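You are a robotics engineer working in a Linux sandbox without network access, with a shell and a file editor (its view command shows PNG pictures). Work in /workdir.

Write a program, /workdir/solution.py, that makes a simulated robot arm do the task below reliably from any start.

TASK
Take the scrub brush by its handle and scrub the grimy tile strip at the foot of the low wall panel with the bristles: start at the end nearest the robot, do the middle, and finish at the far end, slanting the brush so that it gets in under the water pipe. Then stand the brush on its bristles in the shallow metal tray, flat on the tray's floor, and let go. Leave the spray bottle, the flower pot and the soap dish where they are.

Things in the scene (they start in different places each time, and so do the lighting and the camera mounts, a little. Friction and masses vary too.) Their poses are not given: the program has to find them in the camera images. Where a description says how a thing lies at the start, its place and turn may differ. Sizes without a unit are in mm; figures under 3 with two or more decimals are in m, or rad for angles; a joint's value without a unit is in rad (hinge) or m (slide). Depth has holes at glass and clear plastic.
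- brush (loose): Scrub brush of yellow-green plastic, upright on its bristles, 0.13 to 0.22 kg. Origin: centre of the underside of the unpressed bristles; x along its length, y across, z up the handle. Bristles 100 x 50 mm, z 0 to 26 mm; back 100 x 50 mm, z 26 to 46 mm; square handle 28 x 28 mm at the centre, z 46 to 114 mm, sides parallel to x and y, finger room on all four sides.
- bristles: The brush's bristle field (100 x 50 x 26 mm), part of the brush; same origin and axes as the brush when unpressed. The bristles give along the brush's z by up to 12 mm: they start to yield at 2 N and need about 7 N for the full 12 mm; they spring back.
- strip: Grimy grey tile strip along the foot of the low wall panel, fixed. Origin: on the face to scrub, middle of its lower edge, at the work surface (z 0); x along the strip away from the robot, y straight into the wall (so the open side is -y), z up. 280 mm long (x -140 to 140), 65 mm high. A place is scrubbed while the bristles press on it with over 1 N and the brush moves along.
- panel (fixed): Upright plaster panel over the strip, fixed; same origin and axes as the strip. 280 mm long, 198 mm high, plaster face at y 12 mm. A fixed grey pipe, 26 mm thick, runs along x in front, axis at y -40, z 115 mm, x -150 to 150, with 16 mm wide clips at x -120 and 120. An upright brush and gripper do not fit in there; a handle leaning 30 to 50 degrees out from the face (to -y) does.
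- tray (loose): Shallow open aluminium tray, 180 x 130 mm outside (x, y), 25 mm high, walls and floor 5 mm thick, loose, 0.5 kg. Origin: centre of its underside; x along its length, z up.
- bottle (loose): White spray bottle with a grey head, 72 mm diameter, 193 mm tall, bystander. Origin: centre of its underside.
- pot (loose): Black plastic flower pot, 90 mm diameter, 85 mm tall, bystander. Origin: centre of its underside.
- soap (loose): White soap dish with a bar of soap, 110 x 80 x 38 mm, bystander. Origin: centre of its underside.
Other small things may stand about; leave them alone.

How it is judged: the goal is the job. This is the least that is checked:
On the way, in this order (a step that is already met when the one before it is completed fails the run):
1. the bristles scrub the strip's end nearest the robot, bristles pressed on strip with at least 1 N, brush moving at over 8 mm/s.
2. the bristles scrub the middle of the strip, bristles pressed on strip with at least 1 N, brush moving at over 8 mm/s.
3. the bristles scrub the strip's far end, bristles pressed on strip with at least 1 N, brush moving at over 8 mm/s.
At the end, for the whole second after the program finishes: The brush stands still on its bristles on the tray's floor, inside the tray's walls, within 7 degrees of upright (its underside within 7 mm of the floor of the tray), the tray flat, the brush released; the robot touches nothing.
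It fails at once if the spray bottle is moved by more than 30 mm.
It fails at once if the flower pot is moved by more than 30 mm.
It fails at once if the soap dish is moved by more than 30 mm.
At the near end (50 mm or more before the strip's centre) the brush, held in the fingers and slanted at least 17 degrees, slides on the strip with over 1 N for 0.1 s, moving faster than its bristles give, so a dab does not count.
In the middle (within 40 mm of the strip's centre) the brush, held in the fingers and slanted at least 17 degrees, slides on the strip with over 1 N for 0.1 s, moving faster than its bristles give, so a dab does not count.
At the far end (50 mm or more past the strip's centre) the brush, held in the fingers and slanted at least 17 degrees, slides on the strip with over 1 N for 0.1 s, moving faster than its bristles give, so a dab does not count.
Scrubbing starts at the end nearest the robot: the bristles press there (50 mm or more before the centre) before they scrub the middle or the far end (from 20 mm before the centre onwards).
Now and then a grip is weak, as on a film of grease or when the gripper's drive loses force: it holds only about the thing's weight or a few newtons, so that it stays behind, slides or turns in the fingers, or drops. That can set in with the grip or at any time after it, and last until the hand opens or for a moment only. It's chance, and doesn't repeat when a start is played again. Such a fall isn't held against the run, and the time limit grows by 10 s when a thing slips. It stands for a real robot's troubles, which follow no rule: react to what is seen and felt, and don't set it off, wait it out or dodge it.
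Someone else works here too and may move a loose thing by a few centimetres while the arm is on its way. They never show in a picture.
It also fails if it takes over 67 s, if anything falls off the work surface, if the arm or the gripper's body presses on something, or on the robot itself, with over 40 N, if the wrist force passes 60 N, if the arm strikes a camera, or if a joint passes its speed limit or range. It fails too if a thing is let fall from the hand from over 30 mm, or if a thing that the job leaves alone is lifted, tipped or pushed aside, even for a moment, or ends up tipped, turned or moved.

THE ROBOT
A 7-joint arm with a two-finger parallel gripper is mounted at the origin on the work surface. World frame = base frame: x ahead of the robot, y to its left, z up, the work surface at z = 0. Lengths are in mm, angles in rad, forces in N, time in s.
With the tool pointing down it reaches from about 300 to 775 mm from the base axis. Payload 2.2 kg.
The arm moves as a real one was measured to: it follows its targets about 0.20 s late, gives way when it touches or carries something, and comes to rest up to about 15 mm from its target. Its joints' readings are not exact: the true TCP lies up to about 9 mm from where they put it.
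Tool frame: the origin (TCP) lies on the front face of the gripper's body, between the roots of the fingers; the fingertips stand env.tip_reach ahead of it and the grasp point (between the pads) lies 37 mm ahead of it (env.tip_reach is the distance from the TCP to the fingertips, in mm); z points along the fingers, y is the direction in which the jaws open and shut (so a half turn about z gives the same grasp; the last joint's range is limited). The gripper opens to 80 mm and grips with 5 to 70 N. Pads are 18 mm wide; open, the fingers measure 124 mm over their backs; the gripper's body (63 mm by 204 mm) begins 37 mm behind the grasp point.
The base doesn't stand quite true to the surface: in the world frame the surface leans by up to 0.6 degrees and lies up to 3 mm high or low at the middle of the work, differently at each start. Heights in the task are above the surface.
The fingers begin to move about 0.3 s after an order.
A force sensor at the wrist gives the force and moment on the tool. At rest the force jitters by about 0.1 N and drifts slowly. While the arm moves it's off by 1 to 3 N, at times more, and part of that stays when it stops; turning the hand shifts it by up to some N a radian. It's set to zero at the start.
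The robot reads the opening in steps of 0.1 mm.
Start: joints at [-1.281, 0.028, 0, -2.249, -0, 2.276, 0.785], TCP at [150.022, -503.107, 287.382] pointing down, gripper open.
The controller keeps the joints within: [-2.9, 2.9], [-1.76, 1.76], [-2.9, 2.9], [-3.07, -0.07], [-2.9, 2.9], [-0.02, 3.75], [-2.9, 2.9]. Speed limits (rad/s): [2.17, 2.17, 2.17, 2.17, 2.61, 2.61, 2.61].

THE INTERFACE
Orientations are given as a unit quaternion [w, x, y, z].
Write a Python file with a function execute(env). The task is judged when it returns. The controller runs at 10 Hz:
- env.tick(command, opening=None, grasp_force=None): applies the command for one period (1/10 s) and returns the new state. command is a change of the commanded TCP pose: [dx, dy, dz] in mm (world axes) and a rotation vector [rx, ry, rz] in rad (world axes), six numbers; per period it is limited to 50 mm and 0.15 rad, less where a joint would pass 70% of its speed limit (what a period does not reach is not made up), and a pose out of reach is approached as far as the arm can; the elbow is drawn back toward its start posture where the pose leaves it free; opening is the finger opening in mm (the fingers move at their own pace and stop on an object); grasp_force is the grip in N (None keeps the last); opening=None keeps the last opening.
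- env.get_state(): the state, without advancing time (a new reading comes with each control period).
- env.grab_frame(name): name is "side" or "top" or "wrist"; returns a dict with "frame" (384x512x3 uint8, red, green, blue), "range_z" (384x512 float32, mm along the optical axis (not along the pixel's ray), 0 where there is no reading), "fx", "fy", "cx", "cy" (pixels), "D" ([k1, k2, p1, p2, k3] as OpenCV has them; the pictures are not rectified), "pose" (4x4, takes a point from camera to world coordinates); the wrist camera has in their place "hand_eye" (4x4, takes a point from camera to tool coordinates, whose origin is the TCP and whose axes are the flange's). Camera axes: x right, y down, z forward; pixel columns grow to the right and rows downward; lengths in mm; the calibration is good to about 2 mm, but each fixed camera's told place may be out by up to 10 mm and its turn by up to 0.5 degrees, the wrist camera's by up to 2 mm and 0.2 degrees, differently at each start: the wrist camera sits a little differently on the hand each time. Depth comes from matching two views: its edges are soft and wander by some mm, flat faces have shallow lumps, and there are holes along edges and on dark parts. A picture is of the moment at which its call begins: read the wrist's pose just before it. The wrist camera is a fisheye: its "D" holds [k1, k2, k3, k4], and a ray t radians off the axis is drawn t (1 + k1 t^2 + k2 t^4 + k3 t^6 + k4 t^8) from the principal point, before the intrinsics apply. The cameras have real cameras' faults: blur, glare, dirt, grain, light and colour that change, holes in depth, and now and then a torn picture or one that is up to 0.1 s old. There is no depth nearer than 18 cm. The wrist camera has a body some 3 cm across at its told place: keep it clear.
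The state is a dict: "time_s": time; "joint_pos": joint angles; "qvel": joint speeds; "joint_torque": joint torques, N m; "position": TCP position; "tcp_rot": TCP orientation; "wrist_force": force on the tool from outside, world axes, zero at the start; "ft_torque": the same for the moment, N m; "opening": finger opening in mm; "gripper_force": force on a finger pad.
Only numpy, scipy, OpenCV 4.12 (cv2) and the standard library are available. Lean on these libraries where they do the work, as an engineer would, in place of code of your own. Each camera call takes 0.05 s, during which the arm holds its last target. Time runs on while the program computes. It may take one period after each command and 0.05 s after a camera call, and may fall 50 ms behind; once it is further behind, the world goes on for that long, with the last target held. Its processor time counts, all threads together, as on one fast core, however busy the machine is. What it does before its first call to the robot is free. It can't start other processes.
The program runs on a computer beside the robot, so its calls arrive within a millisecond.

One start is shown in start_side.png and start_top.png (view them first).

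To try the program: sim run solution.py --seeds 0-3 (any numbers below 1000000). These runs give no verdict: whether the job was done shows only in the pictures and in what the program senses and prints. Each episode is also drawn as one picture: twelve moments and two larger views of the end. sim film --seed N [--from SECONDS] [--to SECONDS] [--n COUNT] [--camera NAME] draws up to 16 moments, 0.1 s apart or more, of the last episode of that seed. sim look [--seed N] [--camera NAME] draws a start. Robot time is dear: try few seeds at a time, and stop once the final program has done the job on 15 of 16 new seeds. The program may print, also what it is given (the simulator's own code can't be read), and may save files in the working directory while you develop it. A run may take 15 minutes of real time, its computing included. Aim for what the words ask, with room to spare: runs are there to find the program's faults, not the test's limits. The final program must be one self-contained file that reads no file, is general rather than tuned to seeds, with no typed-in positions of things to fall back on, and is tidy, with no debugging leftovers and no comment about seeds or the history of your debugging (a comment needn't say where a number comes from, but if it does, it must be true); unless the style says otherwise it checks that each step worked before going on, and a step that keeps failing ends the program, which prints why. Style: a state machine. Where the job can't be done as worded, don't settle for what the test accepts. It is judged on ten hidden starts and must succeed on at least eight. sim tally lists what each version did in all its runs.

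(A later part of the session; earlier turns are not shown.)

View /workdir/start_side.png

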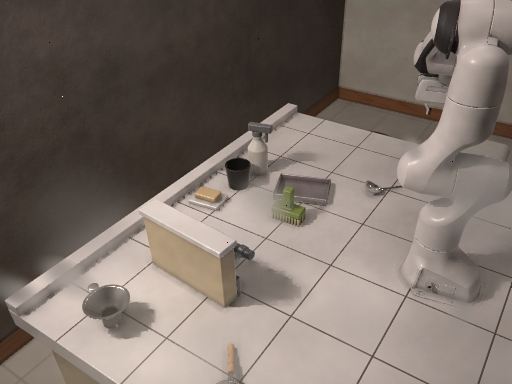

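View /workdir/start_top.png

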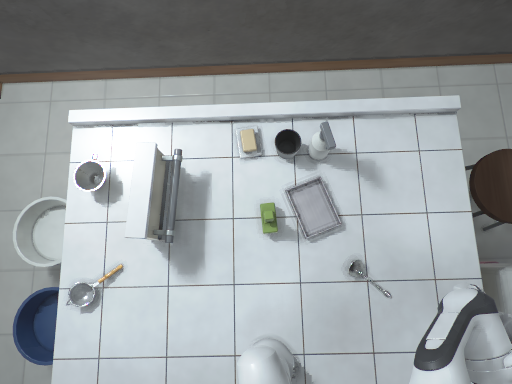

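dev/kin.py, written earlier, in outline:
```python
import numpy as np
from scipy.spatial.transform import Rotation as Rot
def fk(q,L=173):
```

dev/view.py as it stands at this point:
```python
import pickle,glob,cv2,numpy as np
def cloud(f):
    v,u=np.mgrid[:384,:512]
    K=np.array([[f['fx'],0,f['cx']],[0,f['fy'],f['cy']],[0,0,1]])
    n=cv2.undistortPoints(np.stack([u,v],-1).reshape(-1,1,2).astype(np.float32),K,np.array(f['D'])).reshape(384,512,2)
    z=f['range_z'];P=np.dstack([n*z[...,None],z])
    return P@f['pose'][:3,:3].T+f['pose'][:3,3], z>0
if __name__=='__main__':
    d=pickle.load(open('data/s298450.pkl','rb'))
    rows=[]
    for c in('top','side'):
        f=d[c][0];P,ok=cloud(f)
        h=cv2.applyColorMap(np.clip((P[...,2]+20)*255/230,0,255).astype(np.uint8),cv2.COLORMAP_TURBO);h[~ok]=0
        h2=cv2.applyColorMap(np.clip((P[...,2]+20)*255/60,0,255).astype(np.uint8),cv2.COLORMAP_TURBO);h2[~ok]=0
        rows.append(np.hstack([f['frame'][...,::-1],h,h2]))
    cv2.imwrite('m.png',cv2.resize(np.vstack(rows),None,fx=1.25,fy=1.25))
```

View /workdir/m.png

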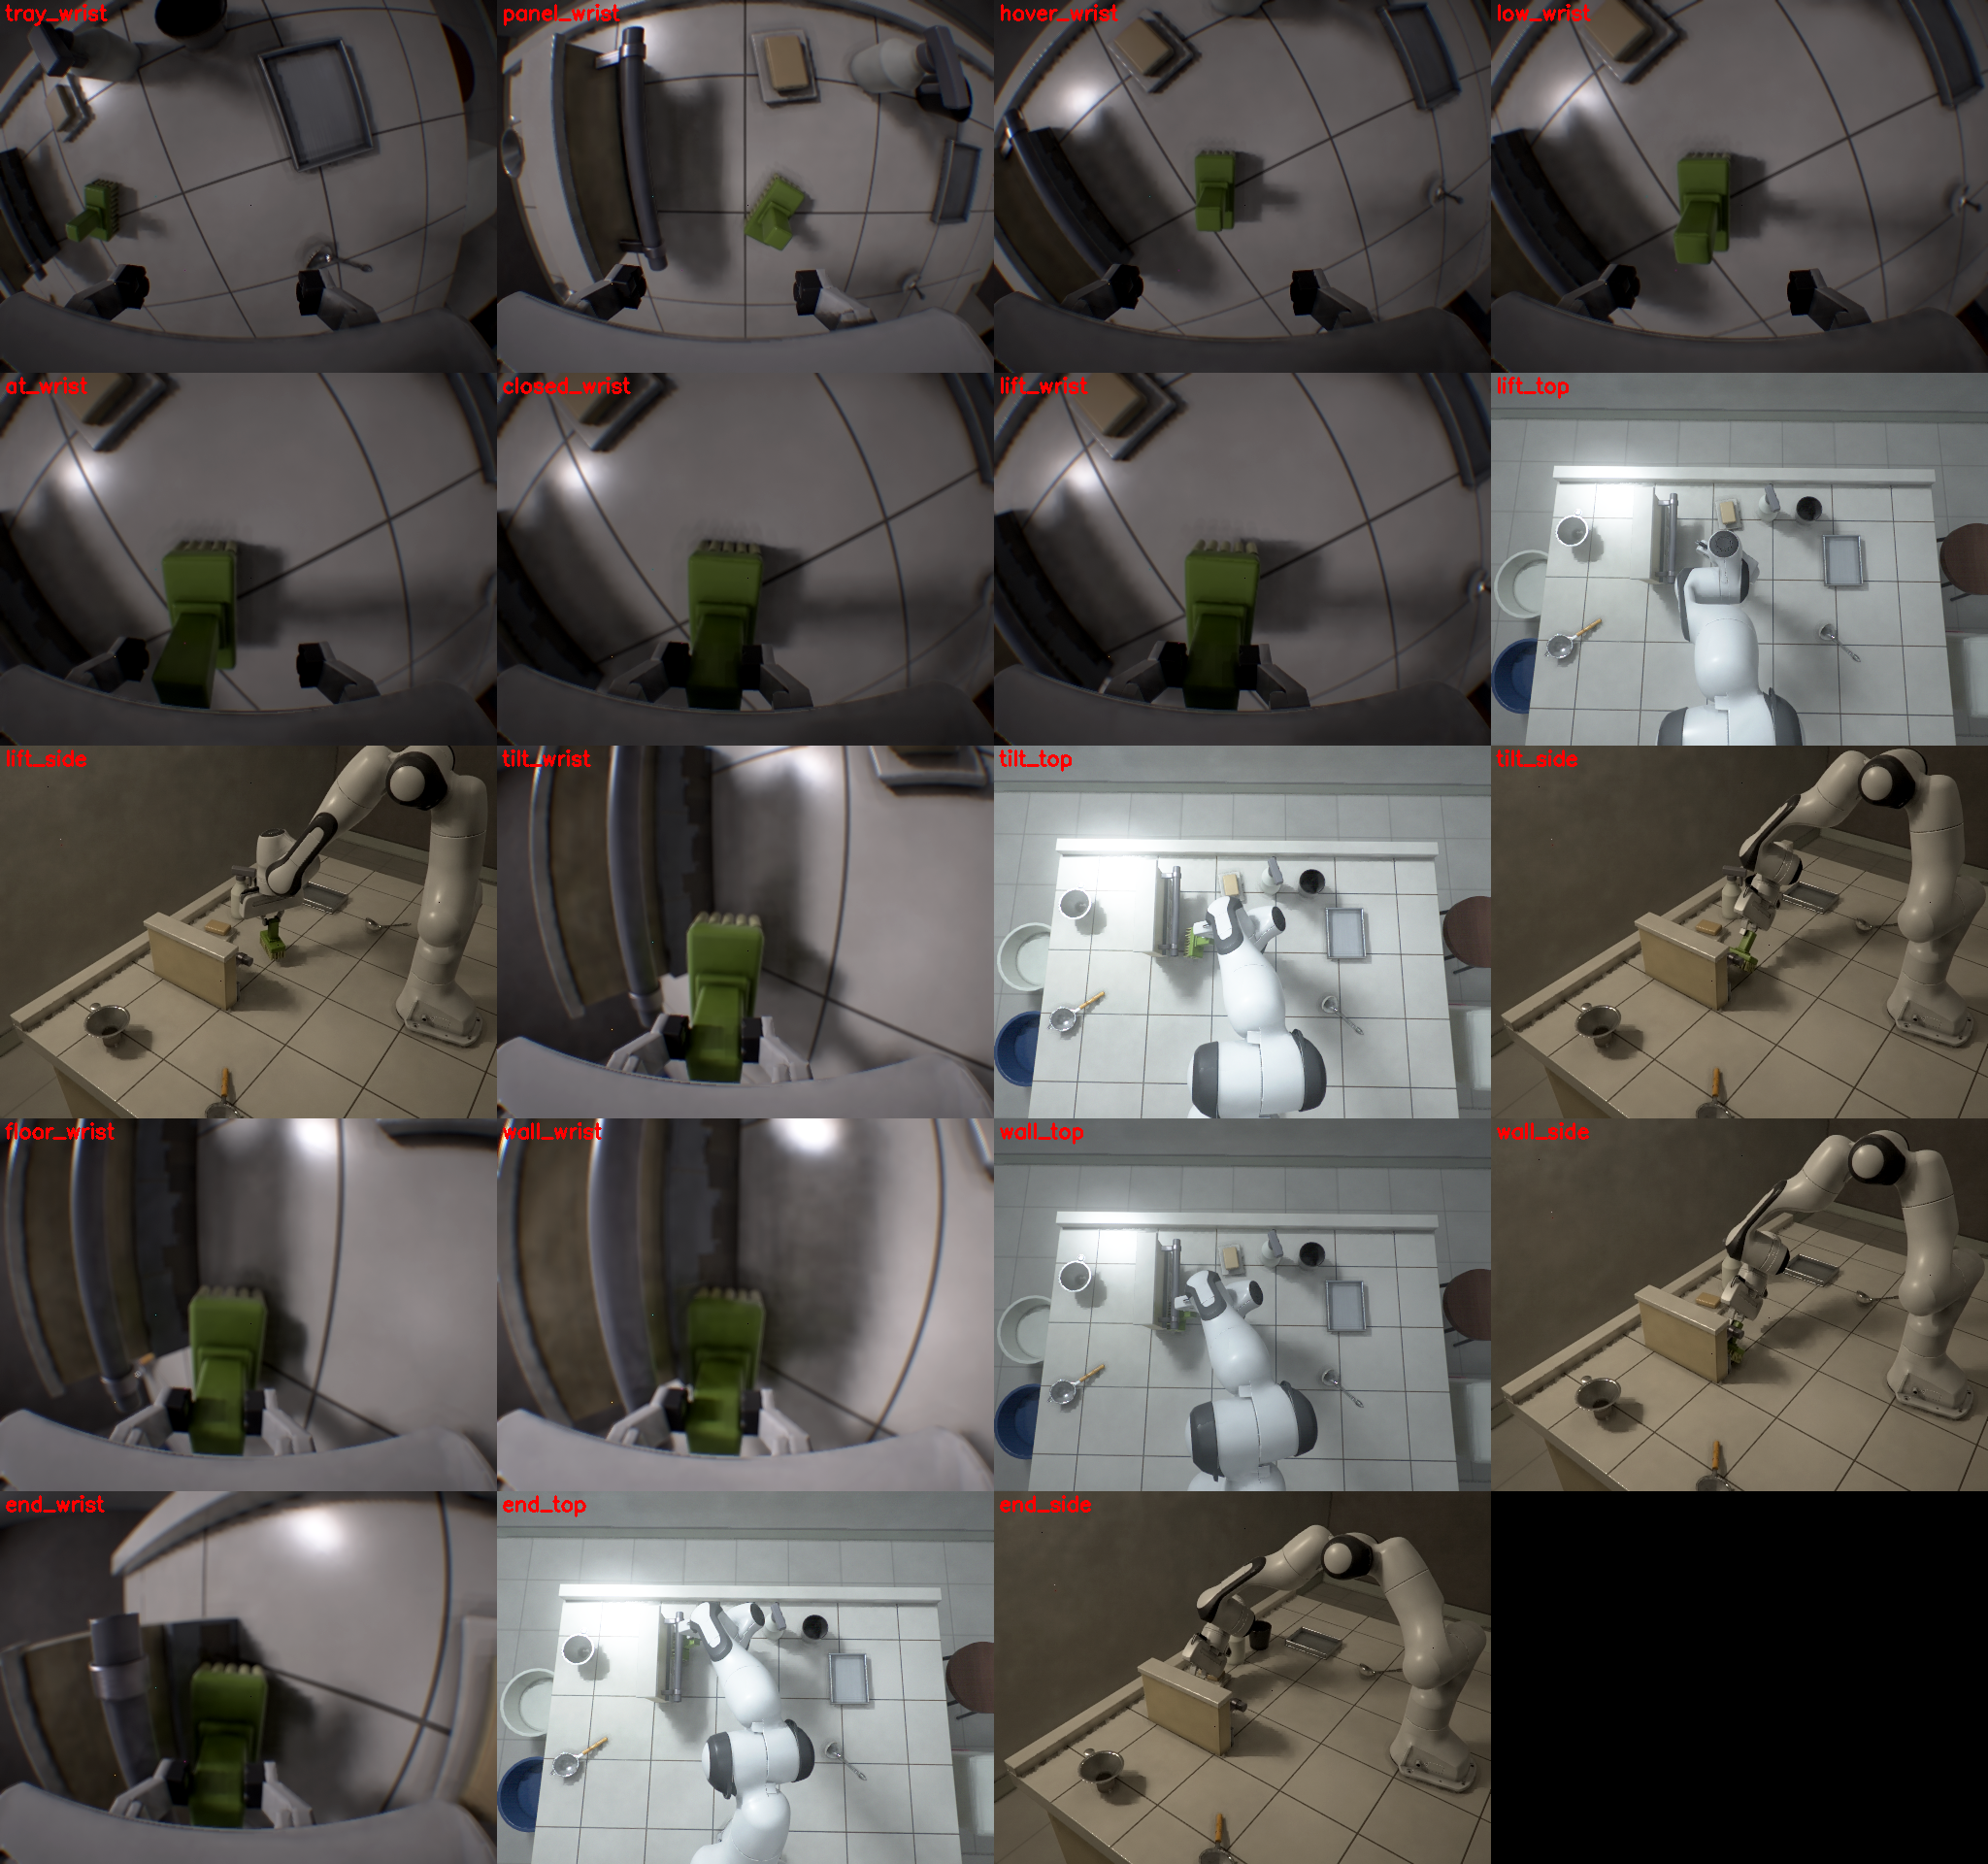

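```bash
cd /workdir; cat > dev/v4.py <<'E'
import pickle,cv2,numpy as np,sys
from scipy.spatial.transform import Rotation as Rot
log,sh=pickle.load(open('data/p0.pkl','rb'))
def wc(st,f):
    v,u=np.mgrid[:384,:512]
    K=np.array([[f['fx'],0,f['cx']],[0,f['fy'],f['cy']],[0,0,1]])
    n=cv2.fisheye.undistortPoints(np.stack([u,v],-1).reshape(-1,1,2).astype(np.float64),K,np.array(f['D'])).reshape(384,512,2)
    z=f['range_z'];P=np.dstack([n*z[...,None],z])
    T=np.eye(4);T[:3,:3]=Rot.from_quat(st['tcp_rot'],scalar_first=True).as_matrix();T[:3,3]=st['position'];T=T@f['hand_eye']
    return P@T[:3,:3].T+T[:3,3], z>0
ims=[]
for k in('tray','panel','hover','tilt'):
    P,ok=wc(*sh[k+'_wrist'])
    h=cv2.applyColorMap(np.clip(np.sqrt(np.maximum(P[...,2]+8,0)/215)*255,0,255).astype(np.uint8),cv2.COLORMAP_TURBO);h[~ok]=0;ims.append(h)
    Q=P[ok];Q=Q[(abs(Q[:,2])<10)&(Q[:,0]>300)&(Q[:,0]<750)&(abs(Q[:,1])<400)]
    A=np.c_[Q[:,0]-500,Q[:,1],np.ones(len(Q))];c=np.linalg.lstsq(A,Q[:,2],rcond=None)[0];print(k,c,np.std(A@c-Q[:,2]))
P,ok=wc(*sh['panel_wrist']);Q=P[ok]
Q=Rot.from_euler('z',-np.radians(2.4)).apply(Q-[576.5,301.7,0])
a=np.zeros((768,1024,3),np.uint8);b=a.copy()
for m,col in((abs(Q[:,0])<100,(255,255,255)),(abs(abs(Q[:,0])-120)<6,(0,0,255))):
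    for p in Q[m]:
        cv2.circle(a,(int(700+p[1]*3),int(700-p[2]*3)),0,col)
a[700::-30]|=60;a[:,700%30::30]|=60;a[:,700]=120
for p in Q[Q[:,2]>20]:cv2.circle(b,(int(200-p[1]*1.6),int(400-p[0]*1.6)),0,[int(x) for x in cv2.applyColorMap(np.uint8([[min(255,p[2]*1.2)]]),cv2.COLORMAP_TURBO)[0,0]])
b[400%32::32]|=50;b[:,200%32::32]|=50;b[400]=120
cv2.imwrite('m.png',np.vstack([np.hstack(ims),np.hstack([a,b])]))
st,f=sh['lift_wrist'];hsv=cv2.cvtColor(f['frame'],cv2.COLOR_RGB2HSV)
print(hsv[170:340:8,235])
E
python3 dev/v4.py
```

View /workdir/m.png

```text
tray [ 0.01829093 -0.01574423 -4.30807155] 2.1726314261838526
panel [ 0.02540303 -0.00877551 -1.00256271] 1.3356637337879549
hover [ 0.02446233 -0.00871345 -0.86648147] 1.3607112036363793
tilt [ 0.00839714  0.01101679 -7.53403224] 2.443707509860901
[[  0  11  91]
 [ 26  62  82]
 [ 36 105  51]
 [ 39 165  65]
 [ 39 153  70]
 [ 38 158  68]
 [ 39 162  66]
 [ 38 173  59]
 [ 37 200  42]
 [ 39 184  47]
 [ 41 255  17]
 [ 40 255  28]
 [ 40 255  27]
 [ 40 255  27]
 [ 39 235  25]
 [ 39 206  26]
 [ 38 194  25]
 [ 37 228  19]
 [ 38 240  17]
 [ 37 255  18]
 [ 50 255   3]
 [ 53 255   4]]
```

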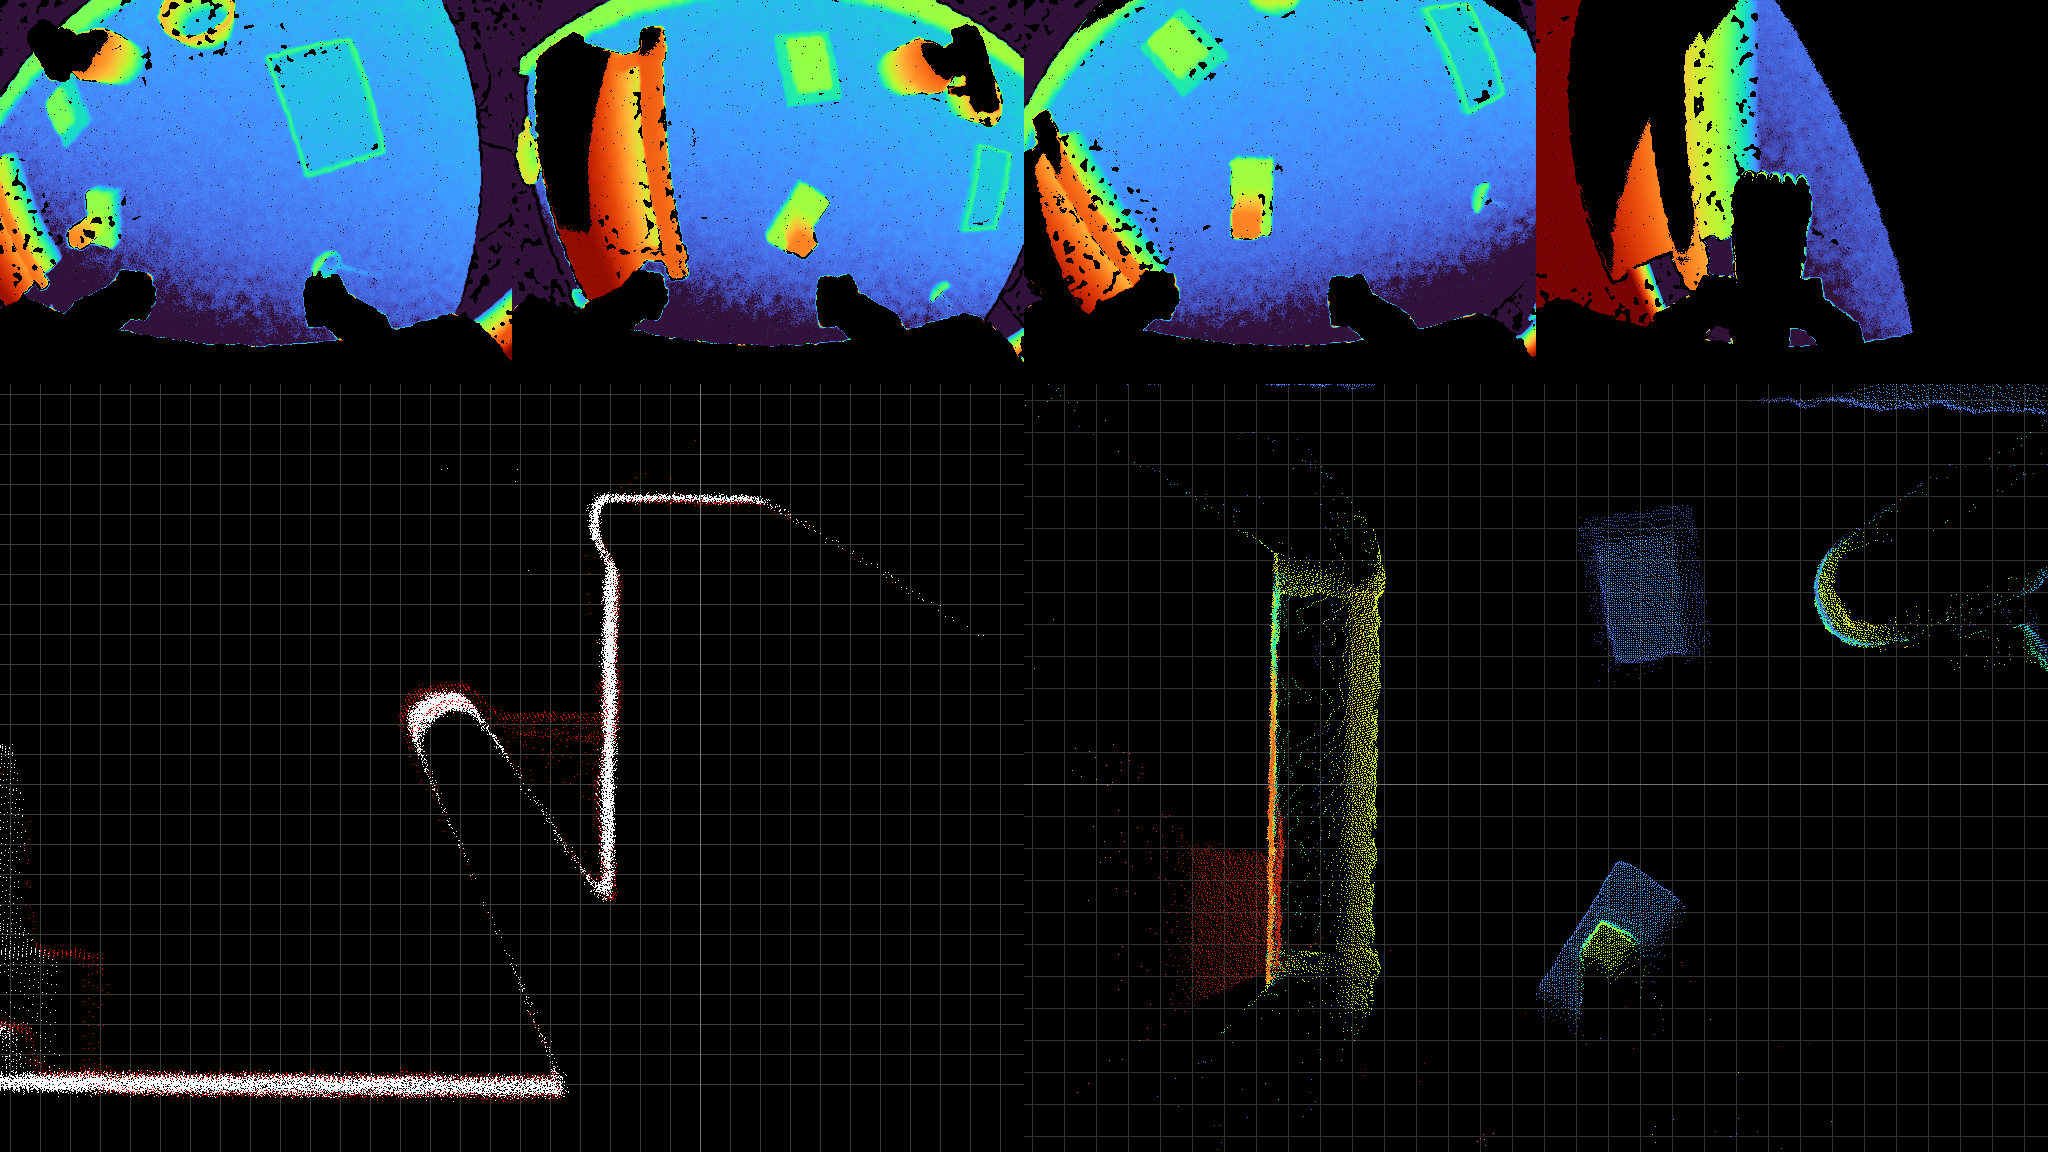

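```bash
cd /workdir; cat > dev/v5.py <<'E'
import pickle,cv2,numpy as np,sys
sys.path.insert(0,'dev')
def green(rgb):
    im=cv2.GaussianBlur(rgb,(0,0),.8).astype(np.float32)
    grey=np.median(im[::8,::8].reshape(-1,3),axis=0)
    r,g,b=np.moveaxis(im*(grey.mean()/grey),-1,0)
    m=((g-b>.3*g+3)&(g-r>.07*g)&(r>.4*g-3)).astype(np.uint8)
    return cv2.morphologyEx(m,cv2.MORPH_OPEN,np.ones((3,3)))
def crop(f,w):
    m=green(f['frame']);n,l,st,c=cv2.connectedComponentsWithStats(m);k=1+np.argmax(st[1:,4]);print(sorted(st[1:,4])[::-1][:3],end=' ')
    x,y=np.clip(c[k].astype(int),w,[512-w,384-w]);s=300/(2*w)
    im=cv2.resize(f['frame'][y-w:y+w,x-w:x+w,::-1],(300,300),interpolation=cv2.INTER_CUBIC);im=(255*(im/255)**.7).astype(np.uint8)
    mm=cv2.resize(m[y-w:y+w,x-w:x+w],(300,300),interpolation=cv2.INTER_NEAREST)
    cv2.drawContours(im,cv2.findContours(mm,cv2.RETR_LIST,1)[0],-1,(0,0,255),1);return im
ims=[]
for s in (1,2,3,4,5,6,7,8,9,11):
    d=pickle.load(open(f'data/s{s}.pkl','rb'))
    ims+=[crop(d['top'][0],30),crop(d['side'][0],35)]
log,sh=pickle.load(open('data/p0.pkl','rb'))
for k,(st,f) in sh.items():
    if 'wrist' in k: ims.append(crop(f,100 if k[:3] not in('tra','pan','hov') else 55))
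while len(ims)%6: ims.append(ims[0]*0)
cv2.imwrite('m.png',np.vstack([np.hstack(ims[i:i+6]) for i in range(0,len(ims),6)]))
from kin import *
np.set_printoptions(precision=2,suppress=True,linewidth=150);print()
for W in ([1]*7,[0,0,1,0,0,0,0],[0,1,1,1,1,1,0]):
 for k in(0,.01,.02,.05,.1,.3):
  q=Q0.copy();err=[]
  for t,p,qq,s in log:
    T=fk(s['joint_pos'])[-1]
    for i in range(2):
        F=fk(q);E=F[-1]
        e=np.r_[(T[:3,3]-E[:3,3])/1000,Rot.from_matrix(T[:3,:3]@E[:3,:3].T).as_rotvec()]
        J=np.array([np.r_[np.cross(f[:3,2],E[:3,3]-f[:3,3])/1000,f[:3,2]] for f in F[:7]]).T
        Ji=np.linalg.pinv(J);q=q+Ji@e+(np.eye(7)-Ji@J)@((Q0-q)*W)*k/2
    err.append(abs(q-s['joint_pos']).max())
  print(W,k,np.array(err[20::25]))
print(np.array([l[3]['joint_pos'] for l in log[20::25]]))
E
python3 dev/v5.py
```

View /workdir/m.png

```text
[np.int32(374)] [np.int32(496)] [np.int32(367)] [np.int32(546)] [np.int32(350)] [np.int32(507)] [np.int32(325)] [np.int32(481)] [np.int32(335)] [np.int32(362)] [np.int32(373)] [np.int32(459)] [np.int32(346)] [np.int32(429)] [np.int32(322)] [np.int32(441)] [np.int32(334)] [np.int32(450)] 
Traceback (most recent call last):
  File "/workdir/dev/v5.py", line 18, in <module>
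    ims+=[crop(d['top'][0],30),crop(d['side'][0],35)]
          ~~~~^^^^^^^^^^^^^^^^
  File "/workdir/dev/v5.py", line 10, in crop
    m=green(f['frame']);n,l,st,c=cv2.connectedComponentsWithStats(m);k=1+np.argmax(st[1:,4]);print(sorted(st[1:,4])[::-1][:3],end=' ')
                                                                         ~~~~~~~~~^^^^^^^^^^
ValueError: attempt to get argmax of an empty sequence
```

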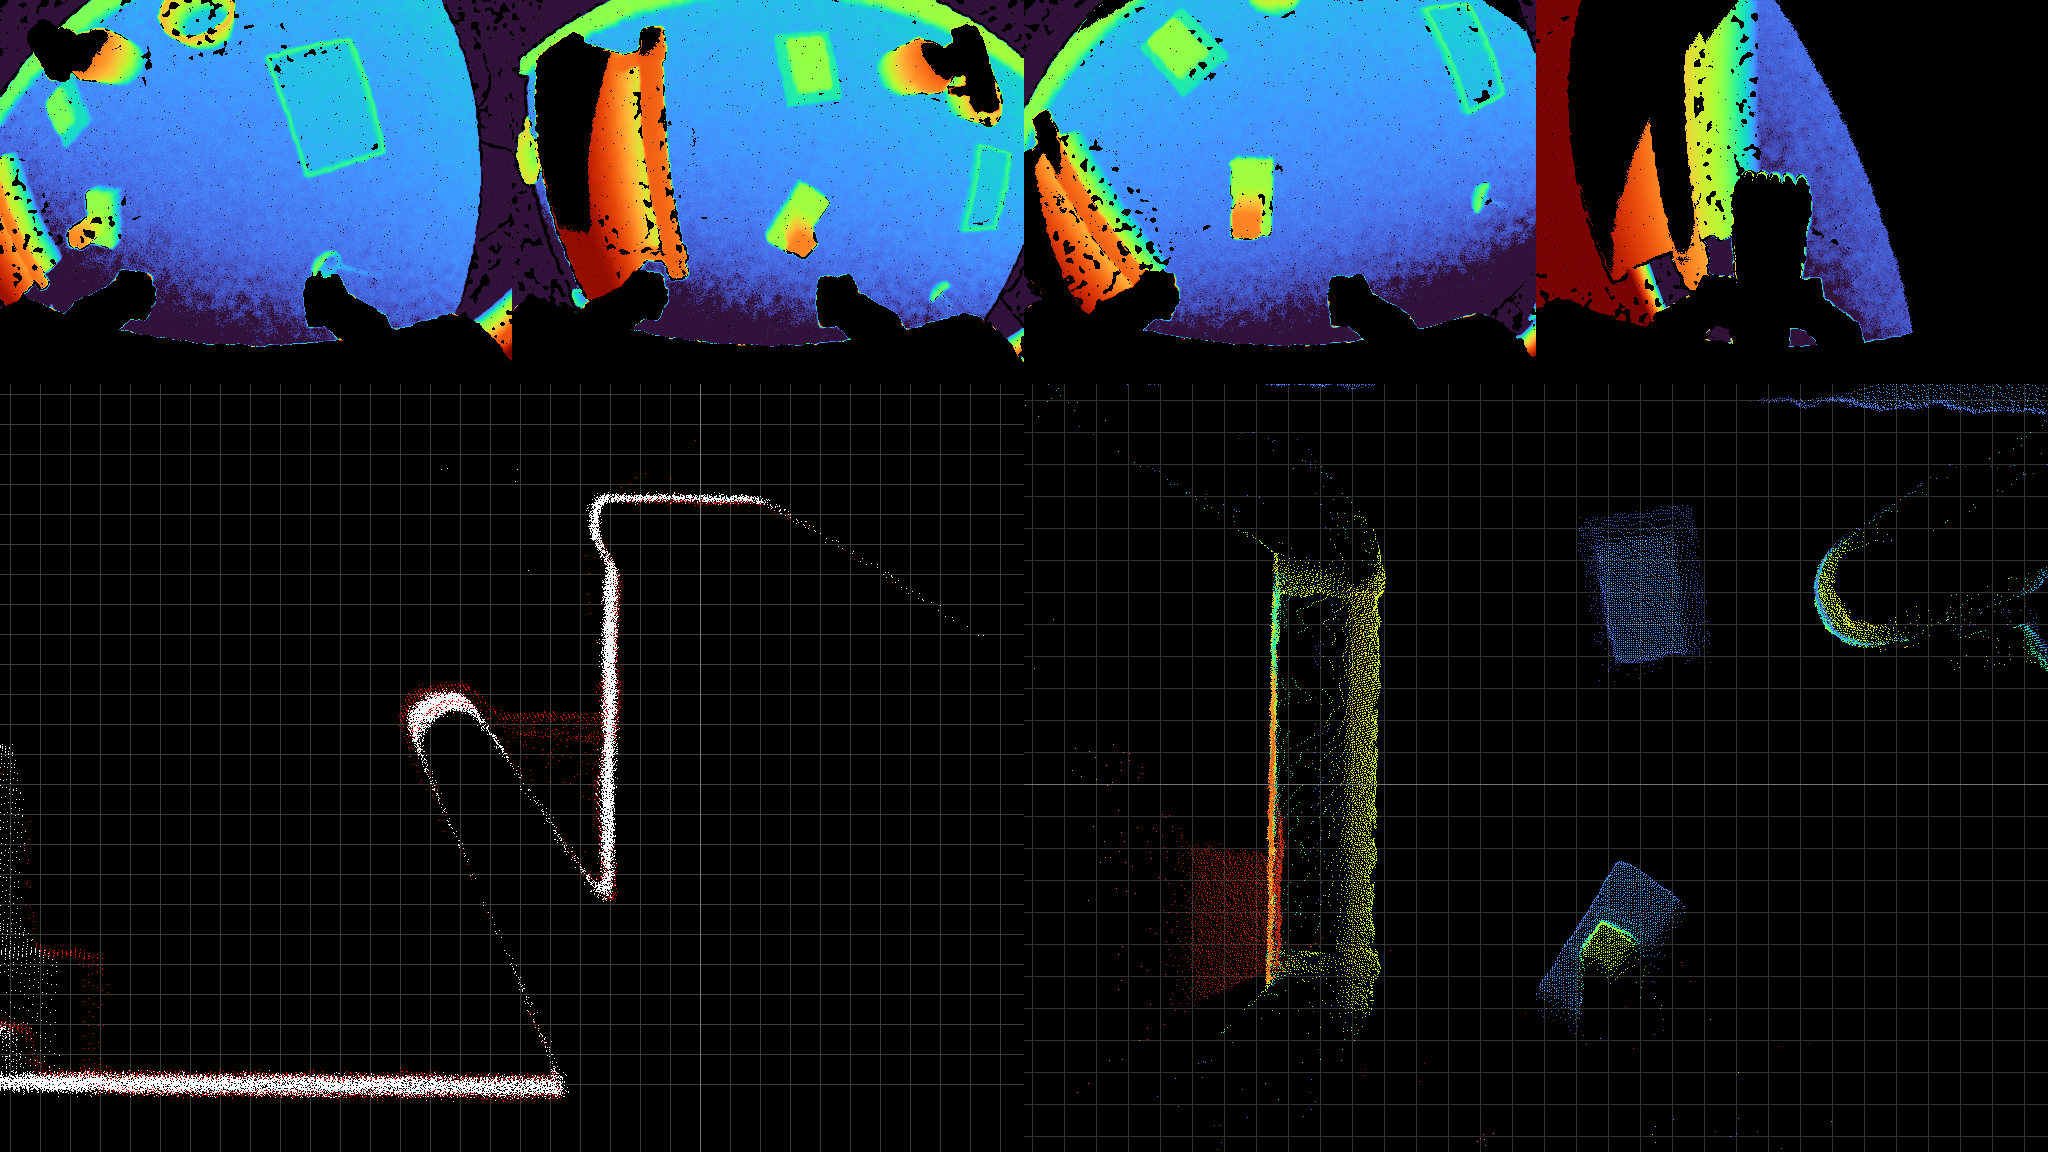

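```bash
cd /workdir; python3 - <<'E'
s=open('dev/v5.py').read()
s=s.replace("""    m=((g-b>.3*g+3)&(g-r>.07*g)&(r>.4*g-3)).astype(np.uint8)
""","""    sat=np.where((g-r>.12*(g-b))&(g-r<.9*(g-b)),(g-b)/(g+12),0).astype(np.float32)
    peak=cv2.blur(sat,(9,9)).max();print('pk%.2f'%peak,end=' ')
    m=(sat>np.clip(.55*peak,.12,.33)).astype(np.uint8)
""").replace("print(sorted(st[1:,4])[::-1][:3],end=' ')","print(np.sort(st[1:,4])[::-1][:3],end=' ')")
open('dev/v5.py','w').write(s)
E
python3 dev/v5.py
```

View /workdir/m.png

```text
pk0.36 [445] pk0.54 [504] pk0.38 [440] pk0.50 [569] pk0.36 [418] pk0.61 [490] pk0.36 [395] pk0.66 [473] pk0.37 [405] pk0.50 [390] pk0.38 [422] pk0.50 [489] pk0.36 [416] pk0.46 [465] pk0.36 [412] pk0.50 [463] pk0.40 [399] pk0.44 [504] pk0.25 [392] pk0.42 [524] pk0.62 [1703] pk0.57 [2484] pk0.65 [2934] pk0.66 [5174] pk0.71 [9093] pk0.71 [8695    9] pk0.71 [8595   44    9] pk0.63 [9603   40] pk0.63 [9609   35] pk0.70 [9730] pk0.72 [9767   27] 
[1, 1, 1, 1, 1, 1, 1] 0 [0.11 0.37 0.55 0.61 0.57 0.64 0.81 0.75 0.71 0.71 0.74 0.65]
[1, 1, 1, 1, 1, 1, 1] 0.01 [0.11 0.37 0.55 0.61 0.54 0.59 0.76 0.7  0.67 0.65 0.68 0.6 ]
[1, 1, 1, 1, 1, 1, 1] 0.02 [0.11 0.37 0.55 0.6  0.52 0.57 0.73 0.68 0.66 0.65 0.69 0.62]
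[1, 1, 1, 1, 1, 1, 1] 0.05 [0.1  0.37 0.55 0.6  0.48 0.54 0.71 0.68 0.67 0.67 0.76 0.65]
[1, 1, 1, 1, 1, 1, 1] 0.1 [0.1  0.37 0.55 0.59 0.46 0.54 0.72 0.7  0.7  0.71 0.8  0.65]
[1, 1, 1, 1, 1, 1, 1] 0.3 [0.1  0.36 0.57 0.58 0.45 0.55 0.74 0.73 0.71 0.73 0.82 0.62]
[0, 0, 1, 0, 0, 0, 0] 0 [0.11 0.37 0.55 0.61 0.57 0.64 0.81 0.75 0.71 0.71 0.74 0.65]
[0, 0, 1, 0, 0, 0, 0] 0.01 [0.09 0.29 0.4  0.4  0.35 0.36 0.4  0.31 0.23 0.17 0.13 0.04]
[0, 0, 1, 0, 0, 0, 0] 0.02 [0.07 0.22 0.29 0.26 0.21 0.2  0.16 0.06 0.04 0.11 0.15 0.21]
[0, 0, 1, 0, 0, 0, 0] 0.05 [0.02 0.07 0.07 0.04 0.03 0.03 0.07 0.17 0.26 0.3  0.33 0.35]
[0, 0, 1, 0, 0, 0, 0] 0.1 [0.04 0.07 0.07 0.04 0.02 0.   0.15 0.25 0.31 0.34 0.36 0.37]
[0, 0, 1, 0, 0, 0, 0] 0.3 [0.19 0.25 0.13 0.05 0.03 0.01 0.25 0.29 0.33 0.36 0.38 0.37]
[0, 1, 1, 1, 1, 1, 0] 0 [0.11 0.37 0.55 0.61 0.57 0.64 0.81 0.75 0.71 0.71 0.74 0.65]
[0, 1, 1, 1, 1, 1, 0] 0.01 [0.09 0.29 0.4  0.4  0.34 0.34 0.4  0.34 0.28 0.25 0.24 0.16]
[0, 1, 1, 1, 1, 1, 0] 0.02 [0.07 0.22 0.28 0.26 0.2  0.18 0.18 0.13 0.09 0.07 0.07 0.03]
[0, 1, 1, 1, 1, 1, 0] 0.05 [0.02 0.07 0.07 0.04 0.02 0.02 0.02 0.01 0.   0.   0.   0.  ]
[0, 1, 1, 1, 1, 1, 0] 0.1 [0.05 0.07 0.08 0.04 0.02 0.   0.01 0.01 0.02 0.01 0.   0.01]
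[0, 1, 1, 1, 1, 1, 0] 0.3 [0.19 0.25 0.13 0.05 0.03 0.   0.01 0.03 0.03 0.   0.02 0.06]
[[-0.75 -0.04  0.31 -2.29  0.    2.28  0.67]
 [-0.2   0.03  0.36 -2.18 -0.    2.23  0.96]
 [-0.04 -0.02  0.11 -2.35 -0.01  2.31  1.35]
 [ 0.03  0.08  0.05 -2.44 -0.01  2.5   1.37]
 [ 0.05  0.24  0.03 -2.44 -0.01  2.67  1.37]
 [ 0.06  0.17  0.02 -2.43  0.07  2.6   1.28]
 [-0.27  0.35  0.28 -2.28  0.98  2.28 -0.04]
 [-0.28  0.43  0.29 -2.26  0.99  2.3  -0.09]
 [-0.32  0.46  0.33 -2.24  0.99  2.31 -0.11]
 [-0.29  0.46  0.37 -2.24  1.03  2.34 -0.1 ]
 [-0.24  0.46  0.39 -2.24  1.07  2.39 -0.08]
 [-0.21  0.64  0.36 -1.93  0.91  2.37  0.09]]
```

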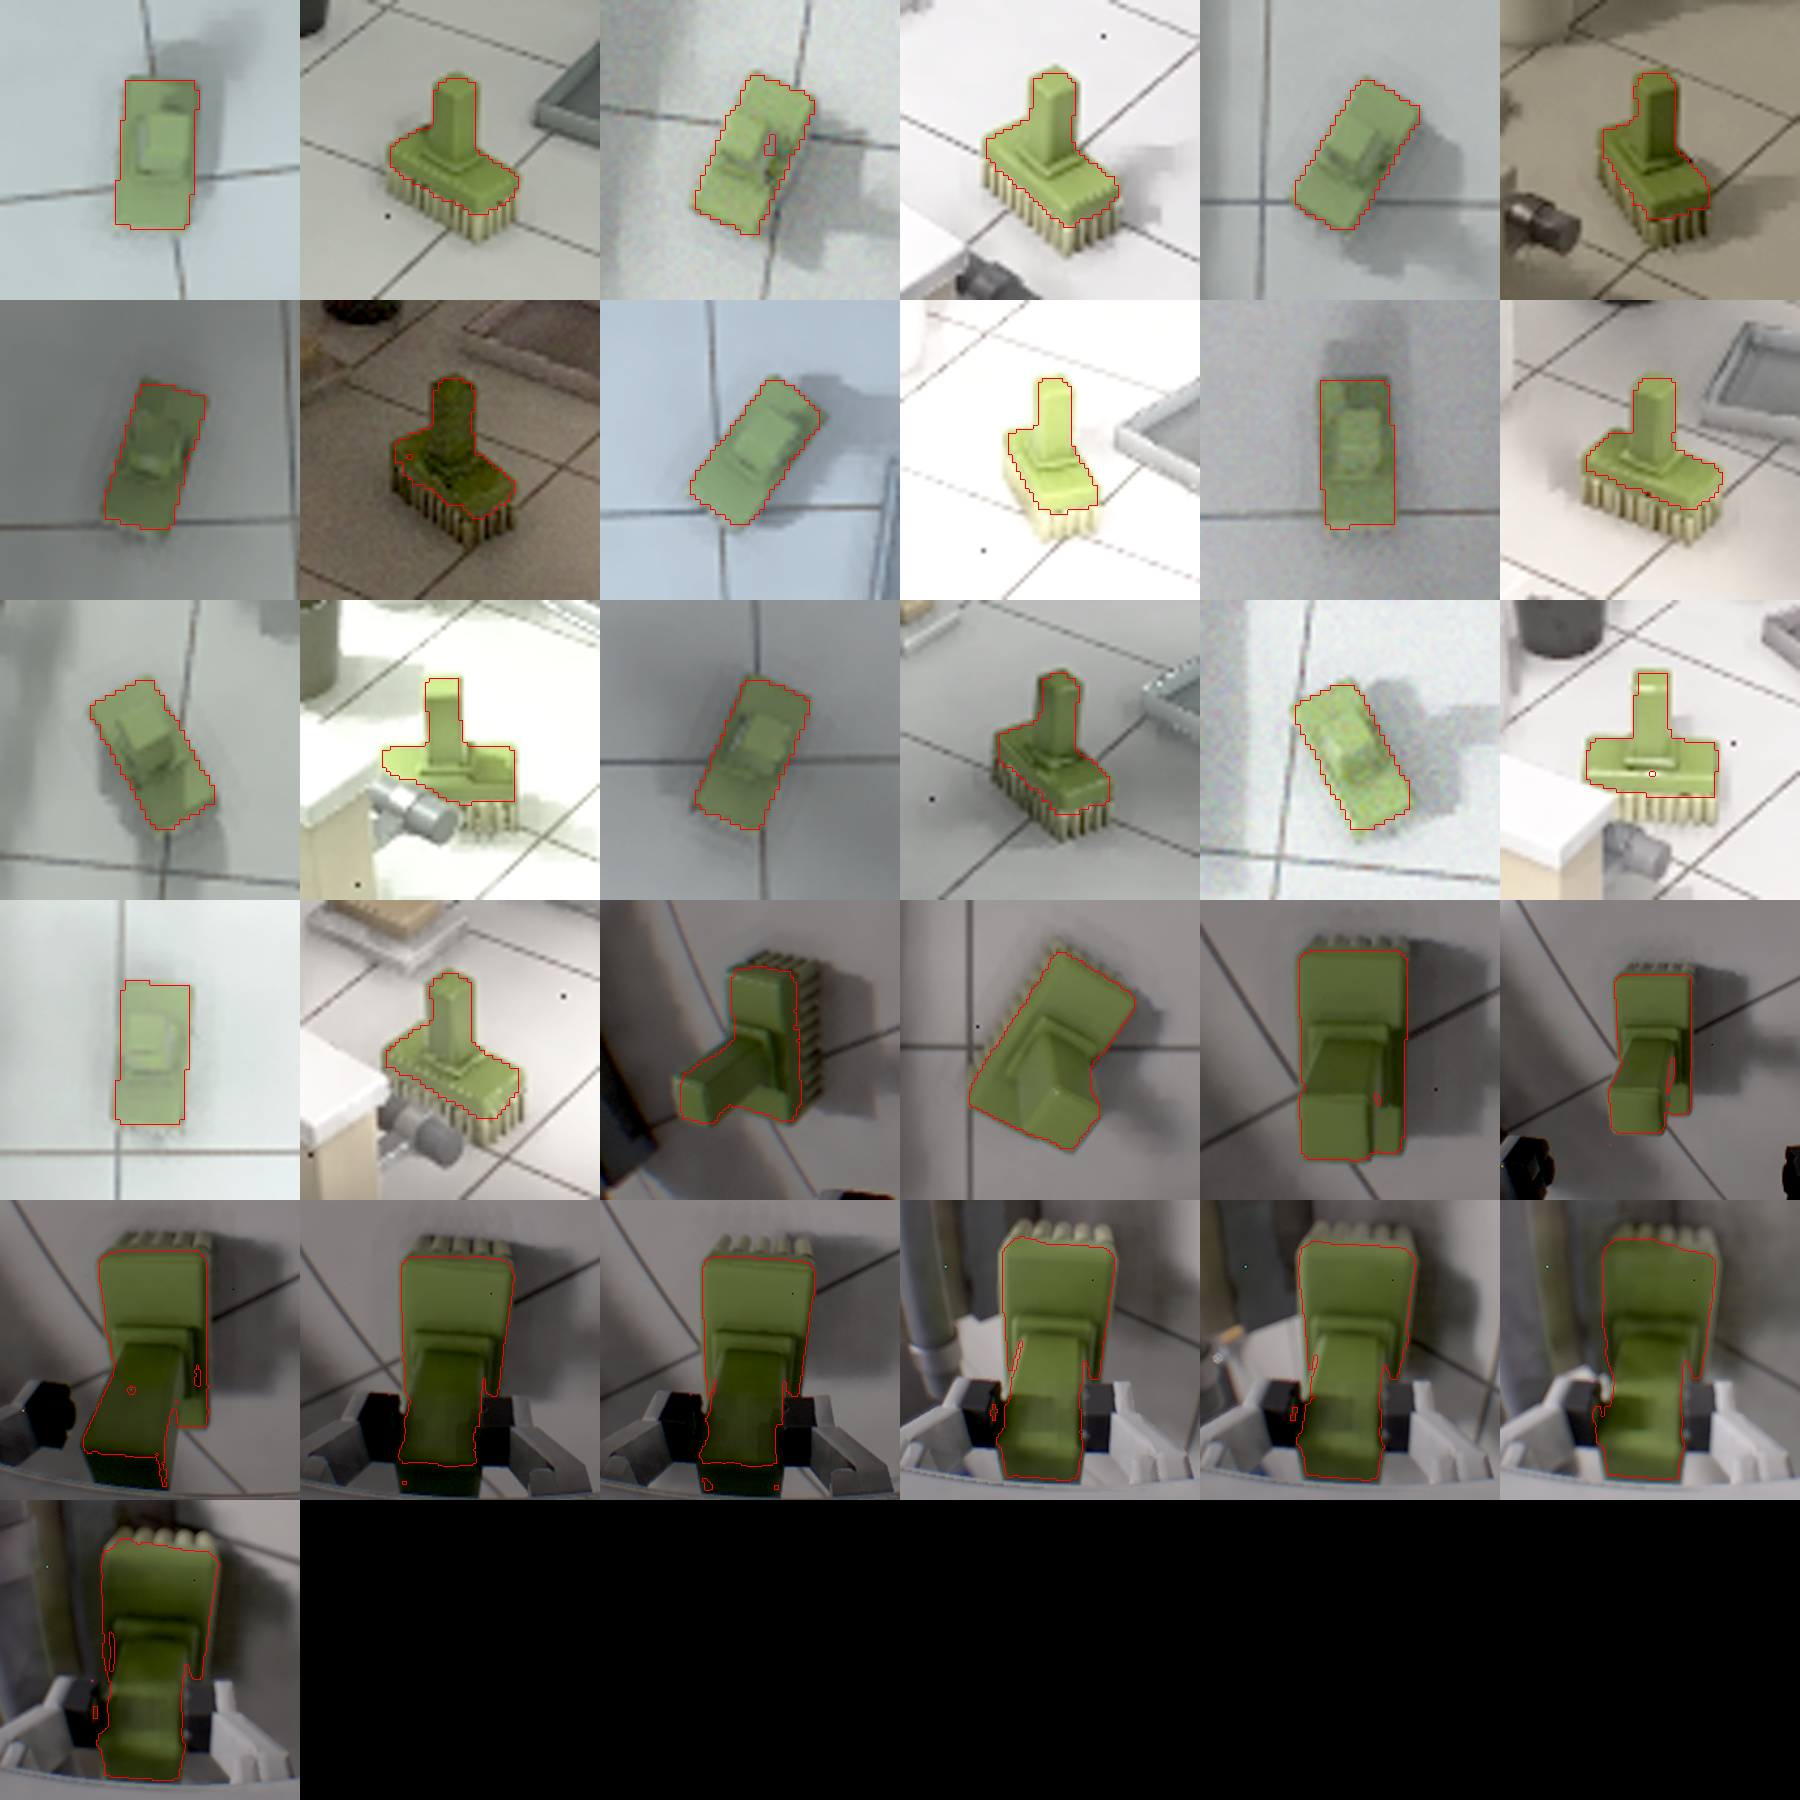

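```bash
cd /workdir; cat > dev/v6.py <<'E'
import sys;sys.path.insert(0,'dev')
from view import *
from scipy.spatial.transform import Rotation as Rot
log,sh=pickle.load(open('data/p0.pkl','rb'))
ims=[np.zeros((800,660,3),np.uint8) for i in range(3)]
for k,(st,f) in sh.items():
    if 'wrist' in k or 'start' in k: continue
    P,ok=cloud(f);z=f['range_z'];ok&=(cv2.dilate(z,np.ones((3,3)))-cv2.erode(z,np.ones((3,3))))<22
    ok&=P[...,2]>50
    Q=Rot.from_quat(st['tcp_rot'],scalar_first=True).inv().apply(P[ok]-st['position'])
    Q=Q[(abs(Q[:,:2])<160).all(1)&(Q[:,2]>-300)&(Q[:,2]<50)]
    col=(0,255,255) if 'top' in k else (255,200,0)
    for p in Q:
        cv2.circle(ims[0],(int(330+2*p[0]),int(650+2*p[2])),1,col);cv2.circle(ims[1],(int(330+2*p[1]),int(650+2*p[2])),1,col)
        if -130<p[2]<-70:cv2.circle(ims[2],(int(330+2*p[0]),int(450+2*p[1])),1,col)
for i in ims: i[650%100::100]|=90;i[:,30::100]|=90;i[:,330]=200
cv2.imwrite('m.png',np.vstack([np.hstack(ims),cv2.resize(np.hstack([sh[k][1]['frame'][80:260,150:348,::-1] for k in('lift_side','tilt_side','end_side','end_top')]),(1980,450),interpolation=cv2.INTER_CUBIC)]))
E
python3 dev/v6.py
```

View /workdir/m.png

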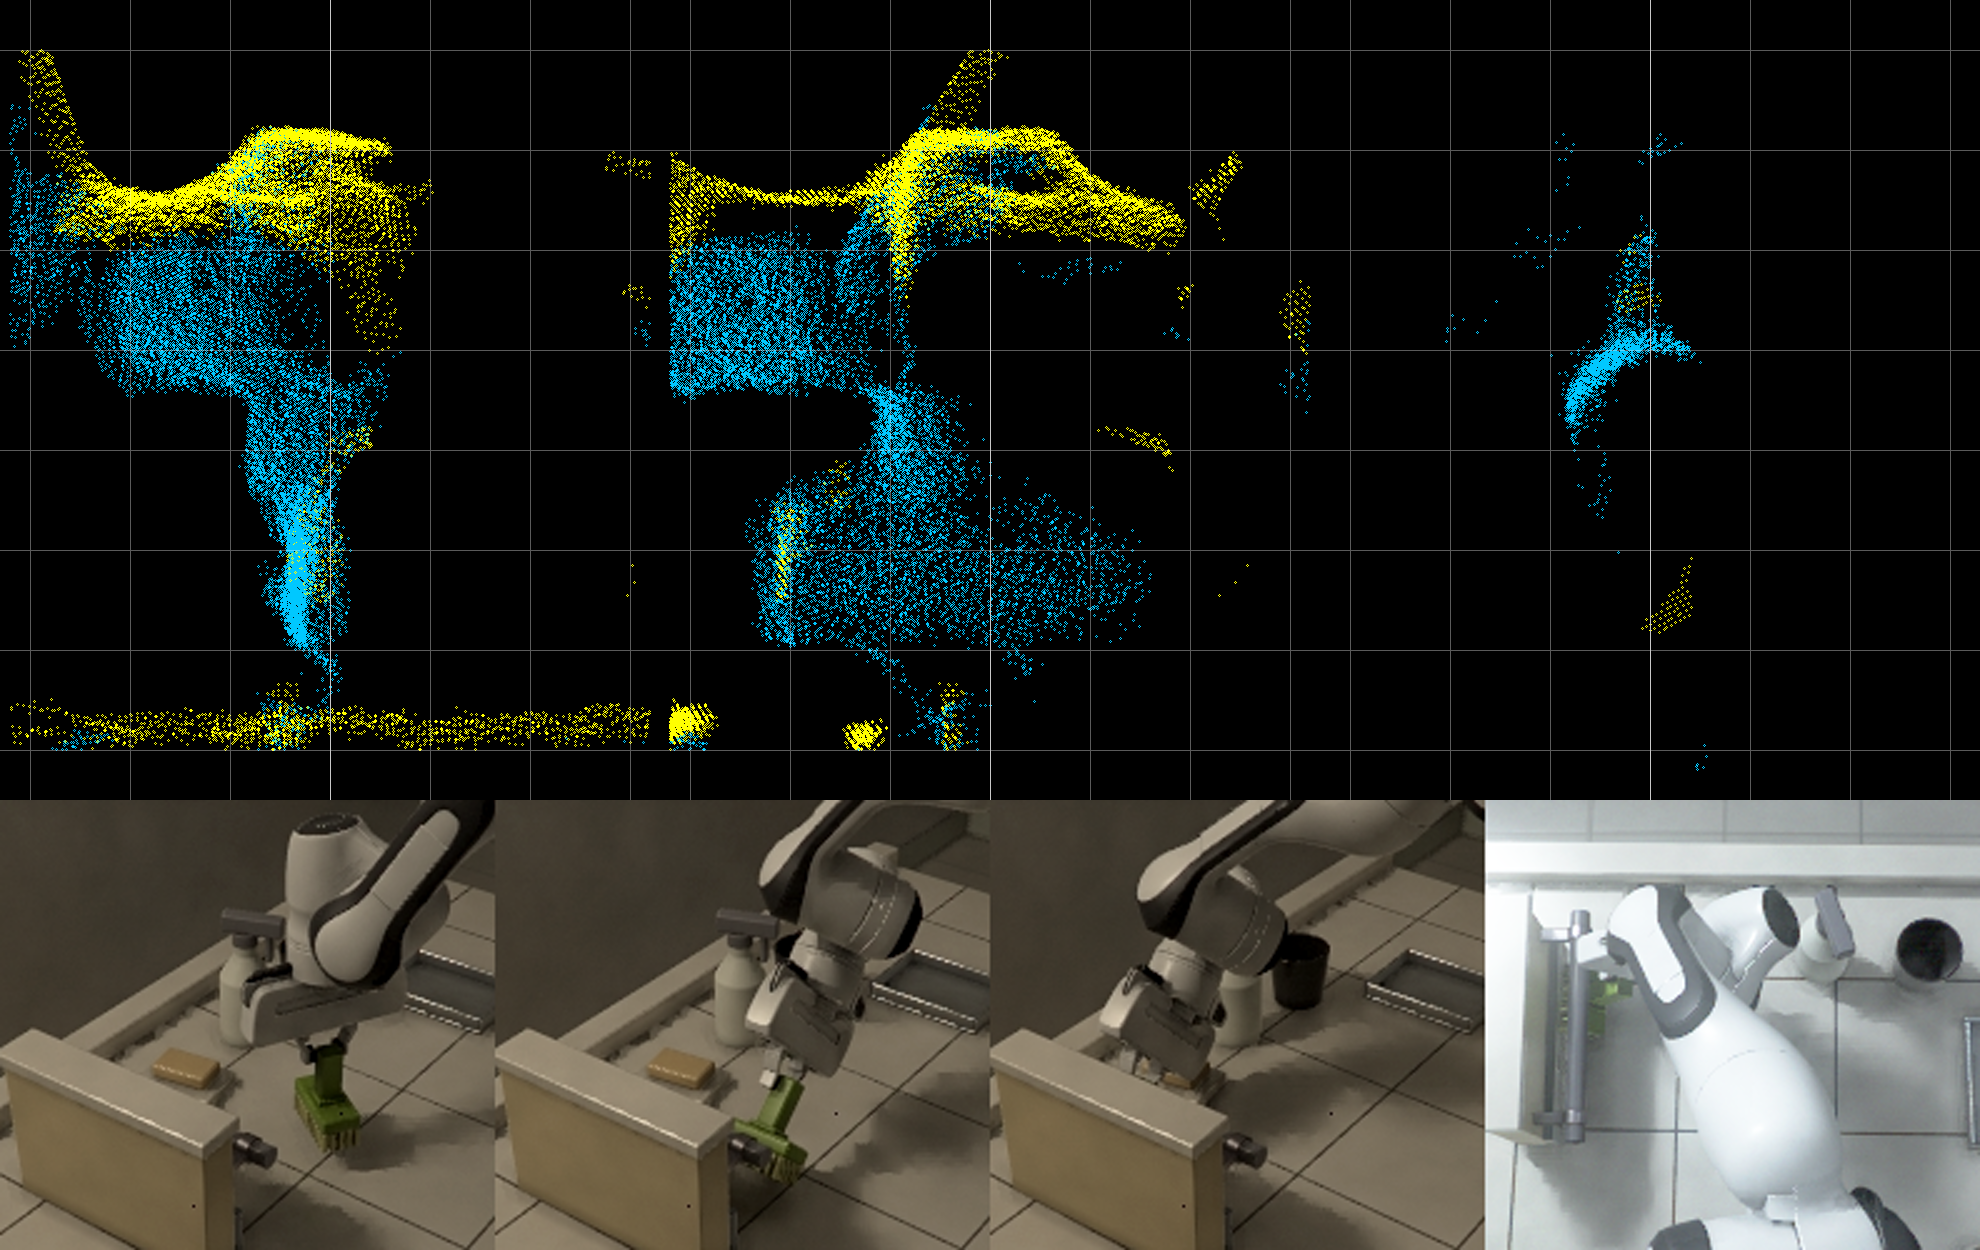

